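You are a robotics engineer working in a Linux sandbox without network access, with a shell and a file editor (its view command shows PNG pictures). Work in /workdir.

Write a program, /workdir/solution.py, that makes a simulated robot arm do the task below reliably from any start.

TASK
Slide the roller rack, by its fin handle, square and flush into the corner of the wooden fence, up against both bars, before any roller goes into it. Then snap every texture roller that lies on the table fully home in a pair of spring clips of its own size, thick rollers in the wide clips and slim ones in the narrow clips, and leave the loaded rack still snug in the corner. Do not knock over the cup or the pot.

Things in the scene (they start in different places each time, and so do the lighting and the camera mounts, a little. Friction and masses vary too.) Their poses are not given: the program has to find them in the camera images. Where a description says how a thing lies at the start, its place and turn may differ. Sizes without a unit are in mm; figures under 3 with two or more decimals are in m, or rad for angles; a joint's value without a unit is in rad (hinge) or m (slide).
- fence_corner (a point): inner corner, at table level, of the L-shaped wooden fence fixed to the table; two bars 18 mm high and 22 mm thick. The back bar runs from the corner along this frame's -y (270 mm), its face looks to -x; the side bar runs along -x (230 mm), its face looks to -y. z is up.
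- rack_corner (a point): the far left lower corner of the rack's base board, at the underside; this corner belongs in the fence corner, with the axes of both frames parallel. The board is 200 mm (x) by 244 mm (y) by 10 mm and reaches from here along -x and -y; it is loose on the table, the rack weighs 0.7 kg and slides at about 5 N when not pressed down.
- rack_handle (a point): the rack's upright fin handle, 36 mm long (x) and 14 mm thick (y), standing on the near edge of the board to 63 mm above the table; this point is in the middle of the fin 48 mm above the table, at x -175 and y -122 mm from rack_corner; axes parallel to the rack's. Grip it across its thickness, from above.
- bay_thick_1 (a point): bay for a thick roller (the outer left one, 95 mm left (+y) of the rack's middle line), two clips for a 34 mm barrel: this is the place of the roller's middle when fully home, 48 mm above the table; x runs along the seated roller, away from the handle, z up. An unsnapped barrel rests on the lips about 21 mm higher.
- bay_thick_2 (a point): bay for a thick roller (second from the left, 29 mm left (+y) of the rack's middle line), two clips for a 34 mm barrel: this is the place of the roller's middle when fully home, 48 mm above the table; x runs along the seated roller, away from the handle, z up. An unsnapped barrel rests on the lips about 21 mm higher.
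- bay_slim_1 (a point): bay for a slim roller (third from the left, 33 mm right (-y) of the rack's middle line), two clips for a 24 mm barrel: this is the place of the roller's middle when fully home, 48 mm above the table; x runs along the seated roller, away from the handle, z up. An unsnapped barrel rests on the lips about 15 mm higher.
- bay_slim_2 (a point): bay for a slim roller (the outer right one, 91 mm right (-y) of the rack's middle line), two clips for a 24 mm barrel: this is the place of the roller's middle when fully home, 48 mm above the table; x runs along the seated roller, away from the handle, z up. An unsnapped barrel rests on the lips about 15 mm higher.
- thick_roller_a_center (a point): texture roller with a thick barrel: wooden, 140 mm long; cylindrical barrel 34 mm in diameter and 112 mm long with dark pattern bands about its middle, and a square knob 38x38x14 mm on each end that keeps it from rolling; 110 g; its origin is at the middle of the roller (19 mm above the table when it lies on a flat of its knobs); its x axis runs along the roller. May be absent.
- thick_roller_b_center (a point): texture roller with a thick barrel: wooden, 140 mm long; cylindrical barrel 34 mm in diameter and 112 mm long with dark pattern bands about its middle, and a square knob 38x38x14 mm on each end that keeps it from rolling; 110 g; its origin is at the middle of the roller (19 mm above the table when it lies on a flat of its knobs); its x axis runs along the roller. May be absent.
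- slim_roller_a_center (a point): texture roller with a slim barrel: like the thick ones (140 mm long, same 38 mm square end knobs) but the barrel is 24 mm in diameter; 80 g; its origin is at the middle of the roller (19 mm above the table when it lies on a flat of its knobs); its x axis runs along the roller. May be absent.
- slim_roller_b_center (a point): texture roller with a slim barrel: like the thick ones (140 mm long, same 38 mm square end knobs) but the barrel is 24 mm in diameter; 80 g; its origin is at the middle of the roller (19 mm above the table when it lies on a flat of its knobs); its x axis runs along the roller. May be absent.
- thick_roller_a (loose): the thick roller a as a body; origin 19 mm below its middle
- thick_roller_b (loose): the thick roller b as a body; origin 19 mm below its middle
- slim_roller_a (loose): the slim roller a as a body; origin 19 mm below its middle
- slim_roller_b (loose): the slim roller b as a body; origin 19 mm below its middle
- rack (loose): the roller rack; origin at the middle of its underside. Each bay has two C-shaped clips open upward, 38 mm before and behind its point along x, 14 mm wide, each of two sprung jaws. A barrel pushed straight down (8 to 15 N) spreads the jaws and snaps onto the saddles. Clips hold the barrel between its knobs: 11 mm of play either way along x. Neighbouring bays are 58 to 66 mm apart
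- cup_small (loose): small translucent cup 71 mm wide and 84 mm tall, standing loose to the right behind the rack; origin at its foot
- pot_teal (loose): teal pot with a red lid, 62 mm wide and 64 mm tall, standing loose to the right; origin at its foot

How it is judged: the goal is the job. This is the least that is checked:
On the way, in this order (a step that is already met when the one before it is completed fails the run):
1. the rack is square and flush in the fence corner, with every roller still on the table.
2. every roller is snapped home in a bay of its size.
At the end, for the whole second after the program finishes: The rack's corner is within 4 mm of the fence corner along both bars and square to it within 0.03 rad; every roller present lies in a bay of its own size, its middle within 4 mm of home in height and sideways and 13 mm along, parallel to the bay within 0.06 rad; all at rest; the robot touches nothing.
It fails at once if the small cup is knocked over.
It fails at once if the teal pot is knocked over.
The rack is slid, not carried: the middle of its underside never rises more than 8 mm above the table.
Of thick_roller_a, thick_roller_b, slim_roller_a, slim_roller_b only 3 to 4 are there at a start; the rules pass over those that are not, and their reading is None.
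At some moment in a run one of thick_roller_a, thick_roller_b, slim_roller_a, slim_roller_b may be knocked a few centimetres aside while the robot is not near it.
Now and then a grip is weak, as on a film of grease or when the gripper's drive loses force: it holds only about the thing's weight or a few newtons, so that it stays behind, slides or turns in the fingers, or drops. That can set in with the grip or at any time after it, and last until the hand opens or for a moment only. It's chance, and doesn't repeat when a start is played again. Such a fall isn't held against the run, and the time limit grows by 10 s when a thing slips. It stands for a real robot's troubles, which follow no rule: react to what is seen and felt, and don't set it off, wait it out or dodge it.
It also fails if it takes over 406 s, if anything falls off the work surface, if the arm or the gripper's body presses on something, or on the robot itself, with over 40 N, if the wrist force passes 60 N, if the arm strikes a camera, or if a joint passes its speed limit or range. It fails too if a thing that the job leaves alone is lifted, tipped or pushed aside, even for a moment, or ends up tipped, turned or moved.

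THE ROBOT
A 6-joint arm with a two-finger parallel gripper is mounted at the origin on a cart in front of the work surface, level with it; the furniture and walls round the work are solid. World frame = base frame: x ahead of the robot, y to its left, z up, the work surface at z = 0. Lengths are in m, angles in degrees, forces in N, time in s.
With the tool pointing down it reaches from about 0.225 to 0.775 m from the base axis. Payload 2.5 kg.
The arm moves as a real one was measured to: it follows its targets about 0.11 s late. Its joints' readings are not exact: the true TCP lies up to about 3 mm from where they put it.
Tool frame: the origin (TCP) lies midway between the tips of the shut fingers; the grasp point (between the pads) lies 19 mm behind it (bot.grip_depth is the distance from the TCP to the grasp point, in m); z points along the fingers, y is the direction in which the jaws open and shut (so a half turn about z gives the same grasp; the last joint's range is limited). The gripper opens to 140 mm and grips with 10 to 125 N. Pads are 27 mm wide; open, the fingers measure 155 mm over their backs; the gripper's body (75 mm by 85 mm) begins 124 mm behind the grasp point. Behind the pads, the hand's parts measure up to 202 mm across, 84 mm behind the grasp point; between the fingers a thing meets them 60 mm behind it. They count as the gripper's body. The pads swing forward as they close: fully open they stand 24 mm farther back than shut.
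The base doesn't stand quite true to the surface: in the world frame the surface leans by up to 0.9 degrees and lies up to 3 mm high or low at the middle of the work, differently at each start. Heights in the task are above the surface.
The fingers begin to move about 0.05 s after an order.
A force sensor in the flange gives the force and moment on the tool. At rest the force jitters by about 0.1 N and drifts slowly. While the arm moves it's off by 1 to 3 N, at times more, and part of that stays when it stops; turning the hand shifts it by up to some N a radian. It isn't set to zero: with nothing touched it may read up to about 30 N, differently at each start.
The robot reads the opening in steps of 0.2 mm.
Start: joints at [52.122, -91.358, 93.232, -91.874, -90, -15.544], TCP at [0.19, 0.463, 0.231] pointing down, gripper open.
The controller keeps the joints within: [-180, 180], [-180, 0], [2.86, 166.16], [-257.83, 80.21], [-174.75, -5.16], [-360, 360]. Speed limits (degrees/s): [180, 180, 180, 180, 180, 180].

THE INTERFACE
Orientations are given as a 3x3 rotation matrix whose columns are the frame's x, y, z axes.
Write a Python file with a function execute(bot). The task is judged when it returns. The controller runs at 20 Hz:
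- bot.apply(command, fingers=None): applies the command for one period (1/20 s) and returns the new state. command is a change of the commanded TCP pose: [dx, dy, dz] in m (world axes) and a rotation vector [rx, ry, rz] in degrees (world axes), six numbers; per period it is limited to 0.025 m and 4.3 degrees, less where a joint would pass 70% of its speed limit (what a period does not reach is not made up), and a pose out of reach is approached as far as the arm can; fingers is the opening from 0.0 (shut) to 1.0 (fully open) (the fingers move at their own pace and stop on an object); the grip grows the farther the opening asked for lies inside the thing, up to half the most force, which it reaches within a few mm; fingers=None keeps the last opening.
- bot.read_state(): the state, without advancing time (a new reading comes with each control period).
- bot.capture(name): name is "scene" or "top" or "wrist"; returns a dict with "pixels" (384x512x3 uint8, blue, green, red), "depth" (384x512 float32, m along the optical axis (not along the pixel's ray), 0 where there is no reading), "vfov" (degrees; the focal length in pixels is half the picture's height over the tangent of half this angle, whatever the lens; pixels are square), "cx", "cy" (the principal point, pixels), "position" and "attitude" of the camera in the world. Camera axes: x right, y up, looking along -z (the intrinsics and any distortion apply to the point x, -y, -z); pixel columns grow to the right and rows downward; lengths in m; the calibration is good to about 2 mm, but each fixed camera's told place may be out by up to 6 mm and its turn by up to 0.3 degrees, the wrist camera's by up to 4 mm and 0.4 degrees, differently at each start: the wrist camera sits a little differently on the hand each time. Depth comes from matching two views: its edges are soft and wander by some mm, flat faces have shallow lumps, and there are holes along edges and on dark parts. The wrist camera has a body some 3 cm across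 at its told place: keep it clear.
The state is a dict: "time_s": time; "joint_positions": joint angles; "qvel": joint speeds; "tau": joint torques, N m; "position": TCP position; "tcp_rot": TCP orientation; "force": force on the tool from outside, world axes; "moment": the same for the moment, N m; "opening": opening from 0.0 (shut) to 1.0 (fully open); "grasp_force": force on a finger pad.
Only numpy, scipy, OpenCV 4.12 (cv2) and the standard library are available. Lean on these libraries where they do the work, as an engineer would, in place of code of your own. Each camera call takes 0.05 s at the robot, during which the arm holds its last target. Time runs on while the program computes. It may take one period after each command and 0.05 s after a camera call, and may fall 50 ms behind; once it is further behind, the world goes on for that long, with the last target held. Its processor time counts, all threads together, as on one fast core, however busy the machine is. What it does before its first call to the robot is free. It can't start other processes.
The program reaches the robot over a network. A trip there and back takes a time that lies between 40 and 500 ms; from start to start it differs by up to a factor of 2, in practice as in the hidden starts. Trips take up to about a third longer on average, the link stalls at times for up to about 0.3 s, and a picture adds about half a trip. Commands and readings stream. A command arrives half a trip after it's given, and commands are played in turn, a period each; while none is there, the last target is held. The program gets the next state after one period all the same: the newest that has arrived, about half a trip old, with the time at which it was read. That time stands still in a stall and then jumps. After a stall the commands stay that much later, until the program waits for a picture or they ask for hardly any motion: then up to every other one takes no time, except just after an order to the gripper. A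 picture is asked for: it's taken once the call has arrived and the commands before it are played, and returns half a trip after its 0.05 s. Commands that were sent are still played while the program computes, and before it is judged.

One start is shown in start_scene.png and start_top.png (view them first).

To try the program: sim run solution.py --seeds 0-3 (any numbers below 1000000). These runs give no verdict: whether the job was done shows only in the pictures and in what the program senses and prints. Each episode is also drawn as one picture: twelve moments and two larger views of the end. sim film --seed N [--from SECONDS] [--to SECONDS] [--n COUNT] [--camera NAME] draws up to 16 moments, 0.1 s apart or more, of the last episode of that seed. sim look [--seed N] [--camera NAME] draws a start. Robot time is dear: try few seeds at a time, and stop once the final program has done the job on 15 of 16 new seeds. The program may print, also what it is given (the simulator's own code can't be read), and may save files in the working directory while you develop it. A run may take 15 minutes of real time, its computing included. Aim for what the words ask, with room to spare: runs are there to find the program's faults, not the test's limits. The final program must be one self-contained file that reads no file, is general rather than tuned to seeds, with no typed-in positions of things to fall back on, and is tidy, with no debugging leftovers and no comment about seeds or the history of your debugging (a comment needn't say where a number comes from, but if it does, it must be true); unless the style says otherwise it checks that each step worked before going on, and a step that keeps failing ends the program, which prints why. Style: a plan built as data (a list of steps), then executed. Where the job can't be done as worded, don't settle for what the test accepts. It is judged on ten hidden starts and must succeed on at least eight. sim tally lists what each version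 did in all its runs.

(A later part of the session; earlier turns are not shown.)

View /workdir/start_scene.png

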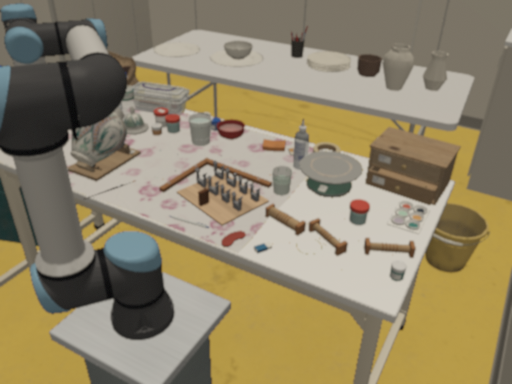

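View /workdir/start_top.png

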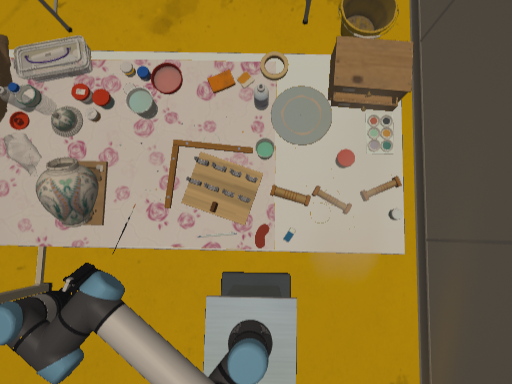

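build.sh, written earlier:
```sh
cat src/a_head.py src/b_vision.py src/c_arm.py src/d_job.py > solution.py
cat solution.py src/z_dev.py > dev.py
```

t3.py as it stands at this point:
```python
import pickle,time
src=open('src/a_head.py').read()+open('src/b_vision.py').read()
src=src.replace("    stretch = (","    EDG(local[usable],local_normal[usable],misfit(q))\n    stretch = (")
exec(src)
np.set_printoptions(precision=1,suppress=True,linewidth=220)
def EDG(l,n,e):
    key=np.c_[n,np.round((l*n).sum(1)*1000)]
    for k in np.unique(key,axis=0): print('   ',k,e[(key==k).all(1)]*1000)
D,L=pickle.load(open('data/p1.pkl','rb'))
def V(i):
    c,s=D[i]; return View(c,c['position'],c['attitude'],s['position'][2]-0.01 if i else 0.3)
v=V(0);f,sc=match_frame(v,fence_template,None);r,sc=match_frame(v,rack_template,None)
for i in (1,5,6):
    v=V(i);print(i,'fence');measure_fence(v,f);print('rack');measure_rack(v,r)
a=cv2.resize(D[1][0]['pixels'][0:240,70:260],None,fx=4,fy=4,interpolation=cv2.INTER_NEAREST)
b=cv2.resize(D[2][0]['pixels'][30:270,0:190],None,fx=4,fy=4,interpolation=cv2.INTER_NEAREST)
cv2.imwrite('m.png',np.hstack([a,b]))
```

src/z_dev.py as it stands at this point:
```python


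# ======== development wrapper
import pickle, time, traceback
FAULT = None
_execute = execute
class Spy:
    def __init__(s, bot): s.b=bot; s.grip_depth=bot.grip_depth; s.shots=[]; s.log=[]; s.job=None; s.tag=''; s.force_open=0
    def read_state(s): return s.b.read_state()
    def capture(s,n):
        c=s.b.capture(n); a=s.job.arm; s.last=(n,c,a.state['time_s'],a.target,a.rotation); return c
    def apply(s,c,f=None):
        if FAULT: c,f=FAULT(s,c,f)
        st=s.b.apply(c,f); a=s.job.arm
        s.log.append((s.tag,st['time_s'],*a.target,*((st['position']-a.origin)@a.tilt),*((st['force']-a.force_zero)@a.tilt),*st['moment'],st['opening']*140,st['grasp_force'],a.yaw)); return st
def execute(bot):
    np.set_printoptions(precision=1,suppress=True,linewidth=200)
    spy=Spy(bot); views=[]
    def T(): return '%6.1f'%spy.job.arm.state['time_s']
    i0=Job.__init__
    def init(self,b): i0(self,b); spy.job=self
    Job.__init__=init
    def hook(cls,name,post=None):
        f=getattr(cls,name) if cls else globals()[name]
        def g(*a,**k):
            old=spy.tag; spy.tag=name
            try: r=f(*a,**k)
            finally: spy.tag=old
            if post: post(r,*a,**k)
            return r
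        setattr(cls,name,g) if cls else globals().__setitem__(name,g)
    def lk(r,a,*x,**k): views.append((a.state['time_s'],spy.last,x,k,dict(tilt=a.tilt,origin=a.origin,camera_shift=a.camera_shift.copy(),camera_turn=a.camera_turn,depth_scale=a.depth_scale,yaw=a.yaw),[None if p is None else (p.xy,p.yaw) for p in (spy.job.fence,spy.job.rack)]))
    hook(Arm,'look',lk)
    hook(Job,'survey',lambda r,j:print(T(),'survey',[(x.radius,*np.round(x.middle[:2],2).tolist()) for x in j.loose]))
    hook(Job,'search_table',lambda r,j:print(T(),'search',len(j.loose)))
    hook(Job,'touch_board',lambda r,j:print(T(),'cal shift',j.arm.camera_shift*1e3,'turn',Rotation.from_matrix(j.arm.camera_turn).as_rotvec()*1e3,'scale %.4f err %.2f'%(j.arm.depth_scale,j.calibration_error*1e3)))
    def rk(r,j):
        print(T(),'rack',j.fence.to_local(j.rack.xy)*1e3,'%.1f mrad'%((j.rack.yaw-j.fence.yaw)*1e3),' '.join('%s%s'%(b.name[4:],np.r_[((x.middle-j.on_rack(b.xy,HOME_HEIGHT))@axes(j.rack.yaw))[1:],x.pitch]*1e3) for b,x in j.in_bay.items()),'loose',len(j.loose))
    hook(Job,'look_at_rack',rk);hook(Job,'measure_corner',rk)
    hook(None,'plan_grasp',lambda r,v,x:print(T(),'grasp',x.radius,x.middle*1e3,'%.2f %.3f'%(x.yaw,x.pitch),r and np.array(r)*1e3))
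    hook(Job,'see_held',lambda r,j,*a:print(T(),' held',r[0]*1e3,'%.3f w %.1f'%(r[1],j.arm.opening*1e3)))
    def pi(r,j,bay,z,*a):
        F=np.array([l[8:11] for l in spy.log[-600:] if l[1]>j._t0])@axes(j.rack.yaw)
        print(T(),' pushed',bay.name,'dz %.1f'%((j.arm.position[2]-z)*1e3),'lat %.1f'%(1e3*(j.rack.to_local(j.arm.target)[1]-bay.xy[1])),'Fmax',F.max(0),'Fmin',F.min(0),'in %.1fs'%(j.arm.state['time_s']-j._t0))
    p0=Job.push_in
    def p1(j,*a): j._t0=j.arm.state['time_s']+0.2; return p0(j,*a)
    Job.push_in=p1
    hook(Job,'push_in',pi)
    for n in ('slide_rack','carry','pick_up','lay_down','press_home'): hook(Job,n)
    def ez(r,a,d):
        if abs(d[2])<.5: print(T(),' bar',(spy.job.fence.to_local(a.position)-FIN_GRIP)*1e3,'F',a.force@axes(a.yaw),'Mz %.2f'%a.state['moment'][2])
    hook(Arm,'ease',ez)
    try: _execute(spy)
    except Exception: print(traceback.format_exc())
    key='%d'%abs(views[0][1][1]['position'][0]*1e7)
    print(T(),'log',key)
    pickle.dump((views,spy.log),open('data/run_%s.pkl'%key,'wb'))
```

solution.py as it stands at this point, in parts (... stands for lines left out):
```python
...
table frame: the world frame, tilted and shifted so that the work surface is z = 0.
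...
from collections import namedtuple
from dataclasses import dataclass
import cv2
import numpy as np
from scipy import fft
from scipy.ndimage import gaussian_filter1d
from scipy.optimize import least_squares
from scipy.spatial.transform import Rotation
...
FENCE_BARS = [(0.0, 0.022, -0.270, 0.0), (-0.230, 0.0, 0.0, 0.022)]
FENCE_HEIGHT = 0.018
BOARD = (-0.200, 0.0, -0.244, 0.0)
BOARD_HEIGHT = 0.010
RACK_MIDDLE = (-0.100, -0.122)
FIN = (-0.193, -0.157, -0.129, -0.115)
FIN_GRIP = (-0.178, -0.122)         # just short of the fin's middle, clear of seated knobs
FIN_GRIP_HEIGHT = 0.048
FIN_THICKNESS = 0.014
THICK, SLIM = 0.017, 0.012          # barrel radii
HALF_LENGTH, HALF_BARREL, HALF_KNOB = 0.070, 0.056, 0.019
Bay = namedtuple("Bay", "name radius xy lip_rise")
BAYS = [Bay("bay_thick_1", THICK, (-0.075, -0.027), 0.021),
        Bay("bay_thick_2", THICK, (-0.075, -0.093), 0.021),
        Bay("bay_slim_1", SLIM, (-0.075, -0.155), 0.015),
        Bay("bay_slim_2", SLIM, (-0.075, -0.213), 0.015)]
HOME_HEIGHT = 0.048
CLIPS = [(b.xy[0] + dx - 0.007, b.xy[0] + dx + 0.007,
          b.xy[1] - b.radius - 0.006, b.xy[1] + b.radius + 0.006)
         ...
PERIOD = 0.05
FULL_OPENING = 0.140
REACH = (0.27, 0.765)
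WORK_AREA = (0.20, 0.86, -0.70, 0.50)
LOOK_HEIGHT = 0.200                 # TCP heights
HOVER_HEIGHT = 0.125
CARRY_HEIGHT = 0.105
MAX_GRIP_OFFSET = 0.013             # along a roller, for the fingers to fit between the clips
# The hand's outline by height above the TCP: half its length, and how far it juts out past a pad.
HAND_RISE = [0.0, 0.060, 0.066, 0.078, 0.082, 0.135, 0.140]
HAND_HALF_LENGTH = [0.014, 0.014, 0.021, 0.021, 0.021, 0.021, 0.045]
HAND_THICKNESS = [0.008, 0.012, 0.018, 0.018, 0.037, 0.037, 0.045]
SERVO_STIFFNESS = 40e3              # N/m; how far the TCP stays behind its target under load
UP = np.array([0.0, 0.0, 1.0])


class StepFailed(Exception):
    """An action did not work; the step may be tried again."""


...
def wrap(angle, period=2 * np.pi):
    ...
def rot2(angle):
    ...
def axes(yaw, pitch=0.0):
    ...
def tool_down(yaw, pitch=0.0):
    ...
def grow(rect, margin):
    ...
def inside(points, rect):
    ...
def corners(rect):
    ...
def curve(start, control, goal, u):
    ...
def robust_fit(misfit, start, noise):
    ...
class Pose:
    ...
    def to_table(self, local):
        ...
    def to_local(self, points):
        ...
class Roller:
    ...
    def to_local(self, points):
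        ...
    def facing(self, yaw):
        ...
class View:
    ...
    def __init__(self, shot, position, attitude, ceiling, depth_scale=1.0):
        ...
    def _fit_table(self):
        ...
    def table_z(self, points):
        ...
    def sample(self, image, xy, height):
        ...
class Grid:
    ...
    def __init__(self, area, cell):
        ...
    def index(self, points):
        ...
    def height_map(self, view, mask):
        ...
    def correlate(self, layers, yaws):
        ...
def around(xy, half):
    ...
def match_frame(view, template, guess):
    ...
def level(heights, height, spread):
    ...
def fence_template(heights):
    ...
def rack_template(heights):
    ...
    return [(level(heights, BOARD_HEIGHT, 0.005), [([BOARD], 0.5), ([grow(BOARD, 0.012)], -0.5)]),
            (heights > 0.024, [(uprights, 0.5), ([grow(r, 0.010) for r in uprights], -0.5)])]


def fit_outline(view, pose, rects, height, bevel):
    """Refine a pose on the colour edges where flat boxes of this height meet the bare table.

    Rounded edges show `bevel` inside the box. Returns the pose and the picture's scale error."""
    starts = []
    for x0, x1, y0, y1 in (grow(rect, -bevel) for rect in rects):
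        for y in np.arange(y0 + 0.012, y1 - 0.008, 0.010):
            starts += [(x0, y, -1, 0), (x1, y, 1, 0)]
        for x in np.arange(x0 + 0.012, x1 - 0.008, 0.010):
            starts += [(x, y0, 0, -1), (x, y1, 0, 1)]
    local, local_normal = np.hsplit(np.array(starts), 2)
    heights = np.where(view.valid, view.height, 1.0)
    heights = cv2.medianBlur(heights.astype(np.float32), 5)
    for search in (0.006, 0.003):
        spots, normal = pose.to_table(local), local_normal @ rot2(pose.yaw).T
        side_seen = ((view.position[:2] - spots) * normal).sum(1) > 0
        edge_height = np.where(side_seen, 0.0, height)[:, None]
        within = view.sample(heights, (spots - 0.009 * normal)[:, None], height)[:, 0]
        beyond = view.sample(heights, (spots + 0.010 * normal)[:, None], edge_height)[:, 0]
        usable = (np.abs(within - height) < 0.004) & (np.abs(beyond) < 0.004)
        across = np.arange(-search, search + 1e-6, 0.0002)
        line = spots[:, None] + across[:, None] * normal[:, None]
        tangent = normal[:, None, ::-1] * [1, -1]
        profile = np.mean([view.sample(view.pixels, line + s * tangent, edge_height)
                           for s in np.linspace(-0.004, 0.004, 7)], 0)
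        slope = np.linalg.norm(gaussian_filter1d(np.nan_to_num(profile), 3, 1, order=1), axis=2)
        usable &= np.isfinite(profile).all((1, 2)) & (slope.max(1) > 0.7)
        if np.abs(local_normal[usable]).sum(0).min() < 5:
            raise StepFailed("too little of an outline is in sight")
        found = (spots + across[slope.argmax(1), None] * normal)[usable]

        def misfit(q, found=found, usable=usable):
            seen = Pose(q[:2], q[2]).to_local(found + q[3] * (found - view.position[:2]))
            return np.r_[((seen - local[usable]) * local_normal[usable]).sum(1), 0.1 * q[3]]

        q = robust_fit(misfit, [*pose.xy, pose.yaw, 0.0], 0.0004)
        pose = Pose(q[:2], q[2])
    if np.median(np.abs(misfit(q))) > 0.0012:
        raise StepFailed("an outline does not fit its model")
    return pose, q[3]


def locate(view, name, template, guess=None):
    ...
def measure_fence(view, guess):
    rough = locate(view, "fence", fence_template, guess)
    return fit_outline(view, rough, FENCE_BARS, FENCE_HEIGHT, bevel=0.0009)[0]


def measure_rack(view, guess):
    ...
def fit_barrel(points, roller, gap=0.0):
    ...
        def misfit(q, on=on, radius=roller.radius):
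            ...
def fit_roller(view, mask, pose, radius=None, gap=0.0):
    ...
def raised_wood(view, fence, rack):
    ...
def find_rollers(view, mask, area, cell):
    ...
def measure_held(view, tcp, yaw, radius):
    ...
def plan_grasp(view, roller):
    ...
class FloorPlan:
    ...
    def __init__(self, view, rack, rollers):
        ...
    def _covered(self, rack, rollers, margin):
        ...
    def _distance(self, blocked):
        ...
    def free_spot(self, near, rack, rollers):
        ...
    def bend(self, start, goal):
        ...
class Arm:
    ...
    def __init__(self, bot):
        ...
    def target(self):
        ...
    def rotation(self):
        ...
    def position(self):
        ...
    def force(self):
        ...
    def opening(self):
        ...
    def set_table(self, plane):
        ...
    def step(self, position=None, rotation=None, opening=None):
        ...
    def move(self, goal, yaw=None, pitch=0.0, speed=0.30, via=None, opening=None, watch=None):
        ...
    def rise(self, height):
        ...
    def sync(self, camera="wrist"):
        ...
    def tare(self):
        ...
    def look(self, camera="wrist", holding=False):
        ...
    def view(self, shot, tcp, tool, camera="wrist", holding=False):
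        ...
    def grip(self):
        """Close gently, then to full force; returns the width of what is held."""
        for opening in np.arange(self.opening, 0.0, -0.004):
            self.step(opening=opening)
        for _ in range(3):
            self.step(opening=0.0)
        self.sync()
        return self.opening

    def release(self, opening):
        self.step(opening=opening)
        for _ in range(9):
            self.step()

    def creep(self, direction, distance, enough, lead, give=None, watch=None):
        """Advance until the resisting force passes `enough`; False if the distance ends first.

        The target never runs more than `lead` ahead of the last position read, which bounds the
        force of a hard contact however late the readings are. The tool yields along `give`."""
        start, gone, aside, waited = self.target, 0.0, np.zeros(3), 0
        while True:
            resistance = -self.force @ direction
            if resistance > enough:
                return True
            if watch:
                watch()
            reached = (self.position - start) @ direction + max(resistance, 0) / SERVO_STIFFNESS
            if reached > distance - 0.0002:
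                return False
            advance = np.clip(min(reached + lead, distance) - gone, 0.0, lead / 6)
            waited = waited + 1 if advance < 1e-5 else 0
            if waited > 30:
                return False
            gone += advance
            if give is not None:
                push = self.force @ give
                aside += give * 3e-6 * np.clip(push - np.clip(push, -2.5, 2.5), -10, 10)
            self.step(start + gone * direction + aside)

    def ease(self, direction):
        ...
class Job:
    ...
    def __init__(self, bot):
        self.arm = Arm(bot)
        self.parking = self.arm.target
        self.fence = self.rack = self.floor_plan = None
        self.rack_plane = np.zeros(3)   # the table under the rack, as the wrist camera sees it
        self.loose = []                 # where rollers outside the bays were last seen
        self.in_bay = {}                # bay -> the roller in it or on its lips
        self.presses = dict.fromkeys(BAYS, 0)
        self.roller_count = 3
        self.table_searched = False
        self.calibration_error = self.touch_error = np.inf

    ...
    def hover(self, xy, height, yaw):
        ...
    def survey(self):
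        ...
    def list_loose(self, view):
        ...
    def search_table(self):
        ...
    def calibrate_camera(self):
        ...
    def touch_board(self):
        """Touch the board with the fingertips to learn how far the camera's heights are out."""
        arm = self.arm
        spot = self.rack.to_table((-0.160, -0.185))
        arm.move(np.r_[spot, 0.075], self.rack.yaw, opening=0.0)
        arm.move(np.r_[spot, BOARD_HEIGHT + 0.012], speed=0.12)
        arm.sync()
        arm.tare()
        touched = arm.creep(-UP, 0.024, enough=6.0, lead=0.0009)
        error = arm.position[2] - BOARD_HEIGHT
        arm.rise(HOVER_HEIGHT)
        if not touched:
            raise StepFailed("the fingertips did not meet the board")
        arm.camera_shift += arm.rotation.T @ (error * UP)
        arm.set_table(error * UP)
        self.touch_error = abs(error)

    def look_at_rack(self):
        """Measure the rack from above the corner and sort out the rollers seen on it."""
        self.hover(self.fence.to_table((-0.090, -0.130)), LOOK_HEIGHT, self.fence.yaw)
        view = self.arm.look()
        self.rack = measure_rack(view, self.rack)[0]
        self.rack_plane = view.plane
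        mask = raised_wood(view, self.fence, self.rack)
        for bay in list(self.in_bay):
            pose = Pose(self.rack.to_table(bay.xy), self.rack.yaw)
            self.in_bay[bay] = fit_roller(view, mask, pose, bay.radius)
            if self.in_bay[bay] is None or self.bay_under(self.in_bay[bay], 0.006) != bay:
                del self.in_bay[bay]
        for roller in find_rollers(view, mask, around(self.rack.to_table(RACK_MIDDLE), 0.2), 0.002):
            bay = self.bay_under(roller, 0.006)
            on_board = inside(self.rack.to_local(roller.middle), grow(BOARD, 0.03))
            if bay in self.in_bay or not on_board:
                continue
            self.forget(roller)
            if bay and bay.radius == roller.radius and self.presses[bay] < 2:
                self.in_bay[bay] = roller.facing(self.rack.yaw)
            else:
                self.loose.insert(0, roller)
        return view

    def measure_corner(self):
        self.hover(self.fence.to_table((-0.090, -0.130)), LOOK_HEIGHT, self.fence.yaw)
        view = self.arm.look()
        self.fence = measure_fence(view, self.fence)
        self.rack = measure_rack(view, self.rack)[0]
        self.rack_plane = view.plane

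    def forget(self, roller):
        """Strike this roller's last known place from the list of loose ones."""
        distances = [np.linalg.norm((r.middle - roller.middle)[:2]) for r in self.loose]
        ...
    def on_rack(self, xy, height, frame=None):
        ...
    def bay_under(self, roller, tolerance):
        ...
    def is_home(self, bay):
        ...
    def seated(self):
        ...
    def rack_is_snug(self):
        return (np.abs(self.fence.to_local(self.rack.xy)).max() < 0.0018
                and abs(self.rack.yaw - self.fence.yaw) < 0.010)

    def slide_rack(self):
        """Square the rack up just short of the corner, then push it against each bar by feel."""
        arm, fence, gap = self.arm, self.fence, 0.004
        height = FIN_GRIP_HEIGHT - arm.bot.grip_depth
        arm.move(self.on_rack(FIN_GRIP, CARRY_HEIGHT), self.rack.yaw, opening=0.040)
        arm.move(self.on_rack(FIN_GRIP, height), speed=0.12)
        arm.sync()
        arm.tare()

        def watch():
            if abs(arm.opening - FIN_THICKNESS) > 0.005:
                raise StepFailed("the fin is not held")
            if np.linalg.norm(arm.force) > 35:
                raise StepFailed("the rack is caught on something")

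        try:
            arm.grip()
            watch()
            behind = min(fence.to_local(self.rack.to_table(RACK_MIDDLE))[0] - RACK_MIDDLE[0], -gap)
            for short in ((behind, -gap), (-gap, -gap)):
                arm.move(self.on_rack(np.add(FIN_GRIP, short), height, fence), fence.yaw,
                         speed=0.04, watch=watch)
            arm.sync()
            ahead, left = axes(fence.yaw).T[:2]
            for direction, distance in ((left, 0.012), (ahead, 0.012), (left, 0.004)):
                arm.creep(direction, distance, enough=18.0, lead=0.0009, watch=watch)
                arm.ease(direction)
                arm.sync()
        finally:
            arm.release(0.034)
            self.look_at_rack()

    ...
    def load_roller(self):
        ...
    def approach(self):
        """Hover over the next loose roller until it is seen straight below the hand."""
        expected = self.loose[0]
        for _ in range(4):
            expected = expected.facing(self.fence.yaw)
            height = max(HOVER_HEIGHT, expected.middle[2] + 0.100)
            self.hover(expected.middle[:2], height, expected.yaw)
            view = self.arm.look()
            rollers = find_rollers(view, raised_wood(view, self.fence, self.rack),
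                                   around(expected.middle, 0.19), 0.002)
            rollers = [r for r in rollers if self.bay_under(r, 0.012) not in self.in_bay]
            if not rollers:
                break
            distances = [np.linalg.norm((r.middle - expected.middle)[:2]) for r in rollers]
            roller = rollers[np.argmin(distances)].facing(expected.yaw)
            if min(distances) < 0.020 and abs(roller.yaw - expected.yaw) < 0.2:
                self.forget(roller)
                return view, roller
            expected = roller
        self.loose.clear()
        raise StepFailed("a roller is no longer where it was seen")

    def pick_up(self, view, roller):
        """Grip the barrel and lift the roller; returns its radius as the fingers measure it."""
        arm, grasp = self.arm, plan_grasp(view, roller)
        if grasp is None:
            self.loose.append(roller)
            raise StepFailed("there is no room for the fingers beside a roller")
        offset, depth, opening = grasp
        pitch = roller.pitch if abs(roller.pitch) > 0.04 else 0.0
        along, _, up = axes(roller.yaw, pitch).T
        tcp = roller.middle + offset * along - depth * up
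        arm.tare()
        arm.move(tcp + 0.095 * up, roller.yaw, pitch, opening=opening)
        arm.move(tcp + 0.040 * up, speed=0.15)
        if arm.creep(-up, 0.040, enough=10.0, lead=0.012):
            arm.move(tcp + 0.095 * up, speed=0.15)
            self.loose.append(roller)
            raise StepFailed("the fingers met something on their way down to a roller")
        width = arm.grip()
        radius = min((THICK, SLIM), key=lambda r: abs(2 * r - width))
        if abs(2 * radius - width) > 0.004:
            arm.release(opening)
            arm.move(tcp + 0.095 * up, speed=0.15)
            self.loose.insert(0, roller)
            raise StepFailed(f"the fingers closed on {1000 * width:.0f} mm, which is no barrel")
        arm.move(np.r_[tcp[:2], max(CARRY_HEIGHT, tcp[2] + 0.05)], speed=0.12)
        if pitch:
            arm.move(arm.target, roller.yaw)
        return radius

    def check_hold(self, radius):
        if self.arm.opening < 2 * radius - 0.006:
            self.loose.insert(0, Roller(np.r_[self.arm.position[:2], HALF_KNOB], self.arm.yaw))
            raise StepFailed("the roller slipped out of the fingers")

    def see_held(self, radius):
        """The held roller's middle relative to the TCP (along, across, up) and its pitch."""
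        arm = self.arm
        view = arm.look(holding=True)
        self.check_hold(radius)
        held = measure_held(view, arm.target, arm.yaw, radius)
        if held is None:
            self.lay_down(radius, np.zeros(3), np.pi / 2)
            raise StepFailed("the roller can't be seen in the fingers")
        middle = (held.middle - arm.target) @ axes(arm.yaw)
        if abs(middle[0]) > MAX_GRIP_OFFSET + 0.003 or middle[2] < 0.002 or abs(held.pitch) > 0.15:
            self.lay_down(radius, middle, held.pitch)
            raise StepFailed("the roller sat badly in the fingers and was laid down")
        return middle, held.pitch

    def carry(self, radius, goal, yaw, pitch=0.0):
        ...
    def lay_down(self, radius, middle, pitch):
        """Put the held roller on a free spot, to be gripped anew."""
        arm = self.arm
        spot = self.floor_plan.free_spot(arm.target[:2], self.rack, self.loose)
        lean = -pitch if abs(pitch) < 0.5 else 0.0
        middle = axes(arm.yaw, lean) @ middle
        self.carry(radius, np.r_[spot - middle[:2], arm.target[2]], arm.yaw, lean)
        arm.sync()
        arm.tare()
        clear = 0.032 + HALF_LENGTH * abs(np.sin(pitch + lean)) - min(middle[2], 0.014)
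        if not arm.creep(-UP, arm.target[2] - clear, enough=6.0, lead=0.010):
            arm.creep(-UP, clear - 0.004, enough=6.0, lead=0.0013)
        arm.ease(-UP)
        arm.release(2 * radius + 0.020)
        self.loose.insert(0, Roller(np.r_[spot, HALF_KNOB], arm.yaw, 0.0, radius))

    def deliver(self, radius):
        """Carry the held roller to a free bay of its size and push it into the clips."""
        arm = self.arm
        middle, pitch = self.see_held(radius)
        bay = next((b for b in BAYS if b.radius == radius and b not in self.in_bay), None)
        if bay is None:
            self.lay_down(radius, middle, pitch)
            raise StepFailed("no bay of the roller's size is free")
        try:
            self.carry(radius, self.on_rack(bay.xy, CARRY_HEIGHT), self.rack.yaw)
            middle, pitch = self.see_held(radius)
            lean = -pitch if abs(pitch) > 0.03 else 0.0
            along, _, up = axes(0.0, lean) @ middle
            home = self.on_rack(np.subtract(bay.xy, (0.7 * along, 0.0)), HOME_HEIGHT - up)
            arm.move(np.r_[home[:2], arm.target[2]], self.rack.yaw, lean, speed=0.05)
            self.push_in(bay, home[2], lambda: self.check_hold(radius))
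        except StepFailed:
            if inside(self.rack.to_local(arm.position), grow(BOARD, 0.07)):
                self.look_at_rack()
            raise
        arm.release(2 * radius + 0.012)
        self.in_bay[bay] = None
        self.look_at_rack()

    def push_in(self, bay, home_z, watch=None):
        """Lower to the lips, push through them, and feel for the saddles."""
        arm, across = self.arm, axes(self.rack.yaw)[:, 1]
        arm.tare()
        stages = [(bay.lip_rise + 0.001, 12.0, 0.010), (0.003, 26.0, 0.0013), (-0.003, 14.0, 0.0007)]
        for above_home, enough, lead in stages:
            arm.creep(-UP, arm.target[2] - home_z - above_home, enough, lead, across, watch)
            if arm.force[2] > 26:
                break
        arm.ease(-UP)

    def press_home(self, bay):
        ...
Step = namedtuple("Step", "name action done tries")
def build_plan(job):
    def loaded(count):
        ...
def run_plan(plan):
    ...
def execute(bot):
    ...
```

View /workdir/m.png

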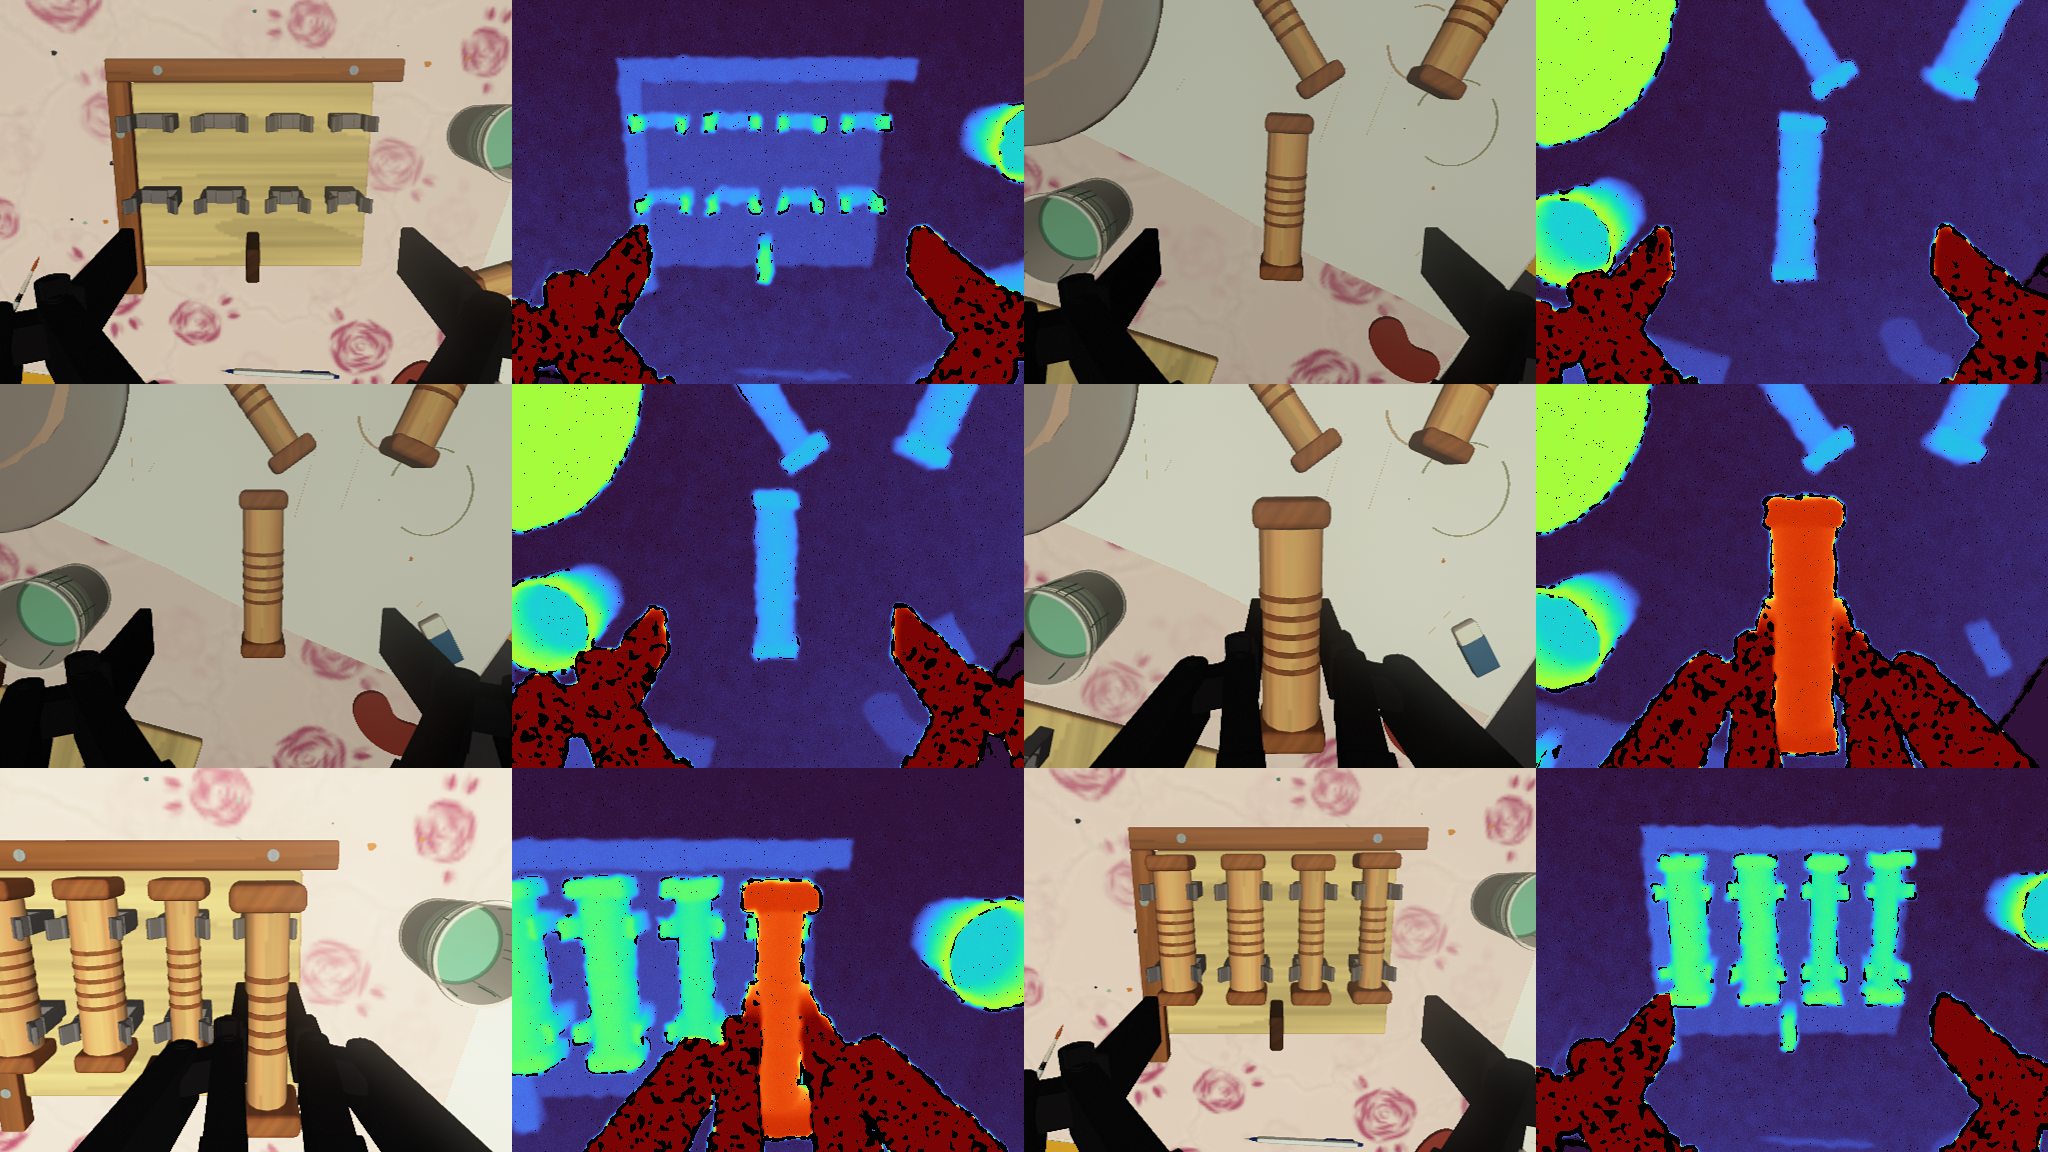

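```bash
cd /workdir; cat > ed.py <<'E'
def sub(fn,*pairs):
    s=open('src/'+fn).read()
    for p in pairs:
        if len(p)==2:
            assert s.count(p[0])==1,(s.count(p[0]),p[0]); s=s.replace(*p)
        else:
            assert s.count(p[0])==1,(s.count(p[0]),p[0]); a=s.index(p[0]);b=s.index(p[1],a) if p[1] else len(s); s=s[:a]+p[2]+s[b:]
    open('src/'+fn,'w').write(s)
E
python3 - <<'E'
from ed import sub
sub('a_head.py',("SERVO_STIFFNESS = 40e3              # N/m; how far the TCP stays behind its target under load\n",
"SQUEEZE = 0.002                     # a firm grip reads about this much less than the thing's width\nFIRM_GRIP = 20.0                    # N on a pad\n"))
sub('b_vision.py',
("in (grow(rect, -bevel) for rect in rects):","in rects:"),
("Rounded edges show `bevel` inside the box.","A rounded top edge shows `bevel` inside."),
("y1 - 0.008, 0.010)","y1 - 0.008, 0.005)"),("x1 - 0.008, 0.010)","x1 - 0.008, 0.005)"),
("y0 + 0.012,","y0 + 0.008,"),("x0 + 0.012,","x0 + 0.008,"),
("np.linspace(-0.004, 0.004, 7)","np.linspace(-0.002, 0.002, 5)"),
("        found = (spots + across[slope.argmax(1), None] * normal)[usable]\n",
 "        outward = across[slope.argmax(1)] + np.where(side_seen, 0.0, bevel)\n        found = (spots + outward[:, None] * normal)[usable]\n"),
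("bevel=0.0009","bevel=0.0017"),
("spots - 0.009 * normal","spots - 0.008 * normal"),
(".sum(0).min() < 5",".sum(0).min() < 4"),
)
sub('c_arm.py',
("    def creep(","    def ease(",'''    def creep(self, direction, distance, enough, lead, watch=None):
        """Advance until the resisting force passes `enough`; False if the distance ends first.

        The target never runs more than `lead` ahead of the last position read, which bounds the
        force of a hard contact however late the readings are."""
        start, gone, waited = self.target, 0.0, 0
        while gone < distance:
            if -self.force @ direction > enough or waited > 30:
                return True
            if watch:
                watch()
            allowed = (self.position - start) @ direction + lead
            advance = np.clip(allowed - gone, 0.0, lead / 7)
            waited = waited + 1 if advance < 1e-5 else 0
            gone = min(gone + advance, distance)
            self.step(start + gone * direction)
        return False

'''),
('''returns the width of what is held."""''','''returns the width of what is held, 0 unless firmly."""'''),
("        self.sync()\n        return self.opening\n","        self.sync()\n        return self.opening + SQUEEZE if self.state[\"grasp_force\"] > FIRM_GRIP else 0.0\n"),
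)
sub('d_job.py',
("enough=6.0, lead=0.0009)","enough=6.0, lead=0.0013)"),
("        try:\n            arm.grip()\n            watch()\n","        try:\n            if abs(arm.grip() - FIN_THICKNESS) > 0.004:\n                raise StepFailed(\"the grip on the fin is not firm\")\n            arm.ease(-UP)\n"),
("abs(arm.opening - FIN_THICKNESS) > 0.005","abs(arm.opening + SQUEEZE - FIN_THICKNESS) > 0.005"),
("            for direction, distance in ((left","        finally:",'''            for direction, distance, lead in ((left, 0.012, 0.0025), (ahead, 0.012, 0.0016),
                                              (left, 0.006, 0.0025)):
                arm.creep(direction, distance, enough=16.0, lead=lead, watch=watch)
                arm.ease(direction)
                arm.sync()
'''),
("        arm.tare()\n        arm.move(tcp + 0.095","        width = arm.grip()",'''        arm.move(tcp + 0.095 * up, roller.yaw, pitch, opening=opening)
        arm.move(tcp, speed=0.10)
'''),
('''f"the fingers closed on {1000 * width:.0f} mm, which is no barrel")''','''"the grip on a barrel is not firm")'''),
("self.arm.opening < 2 * radius - 0.006","self.arm.opening + SQUEEZE < 2 * radius - 0.006"),
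("        self.in_bay[bay] = None\n","        self.in_bay[bay] = Roller(self.on_rack(bay.xy, HOME_HEIGHT + bay.lip_rise), self.rack.yaw)\n"),
("        arm, across = self.arm, axes(self.rack.yaw)[:, 1]\n","        arm.ease(-UP)\n\n    def press",'''        arm = self.arm
        arm.tare()
        for above_home, enough, lead in ((bay.lip_rise + 0.001, 12.0, 0.010),
                                         (0.002, 26.0, 0.0028), (-0.005, 16.0, 0.0022)):
            arm.creep(-UP, arm.target[2] - home_z - above_home, enough, lead, watch)
'''),
("enough=6.0, lead=0.0013)\n        arm.ease(-UP)\n        arm.release(2","enough=6.0, lead=0.0013)\n        arm.ease(-UP)\n        arm.release(2"),
("        self.rack = measure_rack(view, self.rack)[0]\n        self.rack_plane = view.plane\n        mask =",
'''        self.rack_plane = view.plane
        try:
            self.rack, self.rack_seen = measure_rack(view, self.rack)[0], True
        except StepFailed:      # a fallen roller may hide its edges
            self.rack_seen = False
        mask ='''),
("        return view\n\n    def measure_corner","\n    def measure_corner"),
("        self.table_searched = False\n","        self.table_searched = self.rack_seen = False\n"),
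("        return (np.abs(self.fence.to_local(self.rack.xy))","        return (self.rack_seen and np.abs(self.fence.to_local(self.rack.xy))"),
)
sub('z_dev.py',
("        c=s.b.capture(n);","        t=time.time(); c=s.b.capture(n); W[0]+=time.time()-t; W[1]+=1;"),
("        st=s.b.apply(c,f);","        t=time.time(); st=s.b.apply(c,f); W[2]+=time.time()-t; W[3]+=1;"),
("FAULT = None","FAULT = None; W=[0,0,0,0]"),
("    print(T(),'log',key)","    print(T(),'log',key,'wall: captures %.0fs/%d applies %.0fs/%d'%tuple(W))"))
E
sh build.sh; cat > off.py <<'E'
import pickle,sys
exec(open('solution.py').read())
np.set_printoptions(precision=1,suppress=True,linewidth=200)
def load(key):
    views,log=pickle.load(open(f'data/run_{key}.pkl','rb')); out=[]
    for t,(n,c,_,tcp,R),x,k,cal,fr in views:
        a=Arm.__new__(Arm); a.__dict__.update(cal)
        out.append((t,a.view(c,tcp,R,n,k.get('holding',False)),tcp,cal['yaw'],*[p and Pose(*p) for p in fr]))
    return out
E
python3 - <<'E'
from off import *
V=load(4129828)
t,v,tcp,yaw,f,r=V[1];f=measure_fence(v,f)
for t,v,tcp,yaw,_,r in V[1:]:
    if abs(tcp[2]-.2)<.001:
        rr,sc=measure_rack(v,r);print(t,f.to_local(rr.xy)*1e3,(rr.yaw-f.yaw)*1e3,sc,match_frame(v,rack_template,r)[1],len(find_rollers(v,raised_wood(v,f,rr),around(rr.to_table(RACK_MIDDLE),.2),.002)))
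E
time sim run dev.py --seeds 2-3
```

```text
21.9 [-47.7 -72.9] -44.01147158242011 0.0014333595481550083 0.5282468 0
52.3917 [-0.1  0.1] 0.12803826125018514 -6.44234721523595e-05 0.635207 0
96.55 [-0.2  0.1] 0.7479895497058964 -4.307693762027735e-05 0.52484137 1
133.125 [-1.1  0.2] 1.8266420331634614 -7.960816117683891e-05 0.42865005 2
174.6167 [-0.1  0.3] 0.6467298325367188 -7.598260752178192e-05 0.34231657 3
192.1417 [-0.2  0.3] 0.596504232699413 -6.344462426280186e-05 0.35933948 3
229.975 [-0.1  0.2] 0.11934313250619444 -3.44563413547813e-05 0.27946416 4
seed 2: ran (211.61 s, 1.77 s of it while the program computed)
  peaks (forces smoothed over 0.04 s; joint_speed as a share of its limit): {'wrist_N': 35.57, 'joint_speed': 0.45}
  printed:
       0.9 survey [(0.017, 0.43, -0.27), (0.017, 0.53, -0.42), (0.012, 0.47, -0.12), (0.012, 0.54, -0.27)]
      20.6 cal shift [ 4.6 -0.5 -1.6] turn [2.3 0.6 0. ] scale 1.0080 err 0.01
      23.1 rack [-21.4 -78.3] -222.2 mrad  loose 4
      35.5  bar [-3.5  1.4] F [ -3.1 -17.3   8.9] Mz -0.24
      39.7  bar [-0.2  1.1] F [-17.6  -7.   18.4] Mz 0.12
      41.8  bar [-0.4  1.5] F [-11.5 -20.2  16.7] Mz 0.18
      46.1 rack [-0.5  0.2] 1.6 mrad  loose 4
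      50.6 grasp 0.017 [ 434.8 -271.1   18. ] 1.04 -0.005 [-0. 14. 54.]
      57.2  held [ 0.4 -0.3 13.7] -0.001 w 30.7
      64.3  held [ 0.9 -0.3 13.5] -0.001 w 30.7
      76.3  pushed bay_thick_1 dz -0.5 lat 0.0 Fmax [ 0.7  3.5 21.5] Fmin [-7.9 -1.8 -0.9] in 11.6s
      79.7 rack [-0.3  0.2] 1.5 mrad thick_1[-0.4 -0.6 -0.9] loose 3
      84.6 grasp 0.017 [ 534.3 -420.1   17.6] -1.61 0.002 [-0. 14. 54.]
      91.2  held [ 0.2 -0.4 13.9] 0.002 w 30.7
      98.8  held [ 0.1 -0.3 14. ] 0.002 w 30.7
     110.3  pushed bay_thick_2 dz -0.5 lat 0.0 Fmax [ 1.3  2.7 18.7] Fmin [-6.4 -1.6 -1.5] in 11.1s
     113.6 rack [-0.3  0.2] 1.5 mrad thick_1[-0.2 -0.6 -3.1] thick_2[ 0.1 -0.4  2.6] loose 2
     117.2 grasp 0.012 [ 469.1 -123.5   18.1] 1.07 0.001 [-0. 14. 44.]
     123.8  held [ 1.1 -0.1 14.1] -0.001 w 22.4
     128.0  held [ 1.1 -0.2 14. ] -0.001 w 22.4
     139.7  pushed bay_slim_1 dz -3.3 lat 0.0 Fmax [0.9 2.7 6.5] Fmin [-1.  -1.  -1.2] in 11.3s
     142.8 rack [-0.1 -0.5] -4.2 mrad thick_1[-0.3 -0.7 -2.9] thick_2[-0.  -0.6 -1.4] slim_1[-0.   5.6 -2.2] loose 1
     154.2  pushed bay_slim_1 dz -0.4 lat 0.0 Fmax [ 1.1  1.3 20.9] Fmin [-6.6 -0.5 -0.3] in 9.2s
     156.7 rack [-0.1 -0.5] -4.3 mrad thick_1[ 0.  -0.7 -3.3] thick_2[-0.2 -0.6 -3.5] slim_1[-0.1 -0.7  1. ] loose 1
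     162.5 grasp 0.012 [ 509.  -242.    17.9] -1.47 0.005 [-0. 14. 44.]
     168.8  held [ 0.9 -0.3 13.9] 0.003 w 20.6
     174.1  held [ 0.7 -0.3 13.9] 0.001 w 20.6
     184.5  pushed bay_slim_2 dz -0.7 lat 0.0 Fmax [ 1.   2.4 19.4] Fmin [-6.9 -0.4 -1. ] in 9.9s
     187.7 rack [-0.1 -0.5] -4.3 mrad thick_1[-0.2 -0.6 -3.9] thick_2[ 0.1 -0.5  2.1] slim_1[-0.3 -0.5  4. ] slim_2[-0.5 -0.9 -0.9] loose 0
     197.8  bar [-3.5  1.5] F [ -3.2 -18.7   9.5] Mz -0.37
     201.9  bar [-0.1  1.1] F [-18.5  -7.2  19. ] Mz 0.08
     204.0  bar [-0.3  1.5] F [-10.8 -19.   16.1] Mz 0.14
     208.4 rack [-0.5  0.3] 1.6 mrad thick_1[-0.4 -0.7 -1.6] thick_2[-0.3 -0.5  3.3] slim_1[-0.1 -0.6  1.4] slim_2[-0.9 -1.  -3. ] loose 0
    Done: 4 rollers are home and the rack is snug in the corner.
     209.8 log 3786650 wall: captures 113s/43 applies 474s/3443
seed 3: ran (144.05 s, 1.27 s of it while the program computed)
  peaks (forces smoothed over 0.04 s; joint_speed as a share of its limit): {'wrist_N': 35.48, 'joint_speed': 0.5}
  printed:
       0.8 survey [(0.017, 0.4, -0.32), (0.012, 0.49, -0.16), (0.012, 0.55, -0.31)]
      20.2 cal shift [ 1.1 -0.9  0.3] turn [-3.8  2.6 -0. ] scale 1.0053 err 0.01
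      22.3 rack [-58.5 -45.6] 89.2 mrad  loose 3
      34.4  bar [-3.4  2.3] F [ -1.3 -17.4   9.2] Mz -0.24
      37.7  bar [-0.3  1.9] F [-17.7  -7.4  20.8] Mz -0.14
      39.4  bar [-0.5  2.3] F [-10.3 -18.9  17.3] Mz -0.12
      43.4 rack [-0.4  0.6] -0.5 mrad  loose 3
      49.2 grasp 0.017 [ 399.8 -314.8   18.5] 0.13 -0.001 [-0. 14. 54.]
      55.3  held [ 1.3 -0.1 13.5] -0.003 w 30.5
      63.1  held [ 1.  -0.2 13.5] -0.002 w 30.5
      72.8  pushed bay_thick_1 dz -0.2 lat -0.0 Fmax [ 1.6  2.1 19.3] Fmin [-5.6 -1.6 -1.1] in 9.2s
      75.9 rack [-0.4  0.6] -0.6 mrad thick_1[-0.3 -0.5 -3.6] loose 2
      81.0 grasp 0.012 [460.9 -86.6  18.4] 0.99 0.000 [-0. 14. 44.]
      87.1  held [ 1.5 -0.2 13.9] -0.002 w 20.4
      90.8  held [ 1.5 -0.3 13.9] -0.004 w 20.4
      99.5  pushed bay_slim_1 dz -0.5 lat -0.0 Fmax [ 1.4  1.9 19.6] Fmin [-6.  -0.6 -1.8] in 8.4s
     102.4 rack [-0.4  0.6] -0.6 mrad thick_1[-0.2 -0.6 -4.4] slim_1[-0.3 -0.7  1.3] loose 2
    load roller 3, try 1: a roller is no longer where it was seen
     108.3 search 1
     114.5 grasp 0.012 [ 549.  -307.3   18.1] 0.42 -0.003 [-0. 14. 44.]
     120.6  held [ 1.9 -0.3 13.8] -0.004 w 20.4
     125.5  held [ 1.7 -0.2 13.9] -0.002 w 20.4
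     134.1  pushed bay_slim_2 dz -0.6 lat -0.0 Fmax [ 1.2  1.7 18.5] Fmin [-6.5 -1.3 -1.2] in 8.2s
     137.1 rack [-0.4  0.6] -0.5 mrad thick_1[-0.4 -0.7 -2.1] slim_1[-0.2 -0.7  0.9] slim_2[-0.2 -0.7 -2.3] loose 0
     141.3 search 0
    Done: 3 rollers are home and the rack is snug in the corner.
     142.3 log 3769886 wall: captures 64s/33 applies 298s/2399
seed 2 drawn, picture: /workdir/pics/film_29_2.png
seed 3 drawn, picture: /workdir/pics/film_29_3.png
2 run

real	10m8.468s
user	0m0.023s
sys	0m0.018s
```

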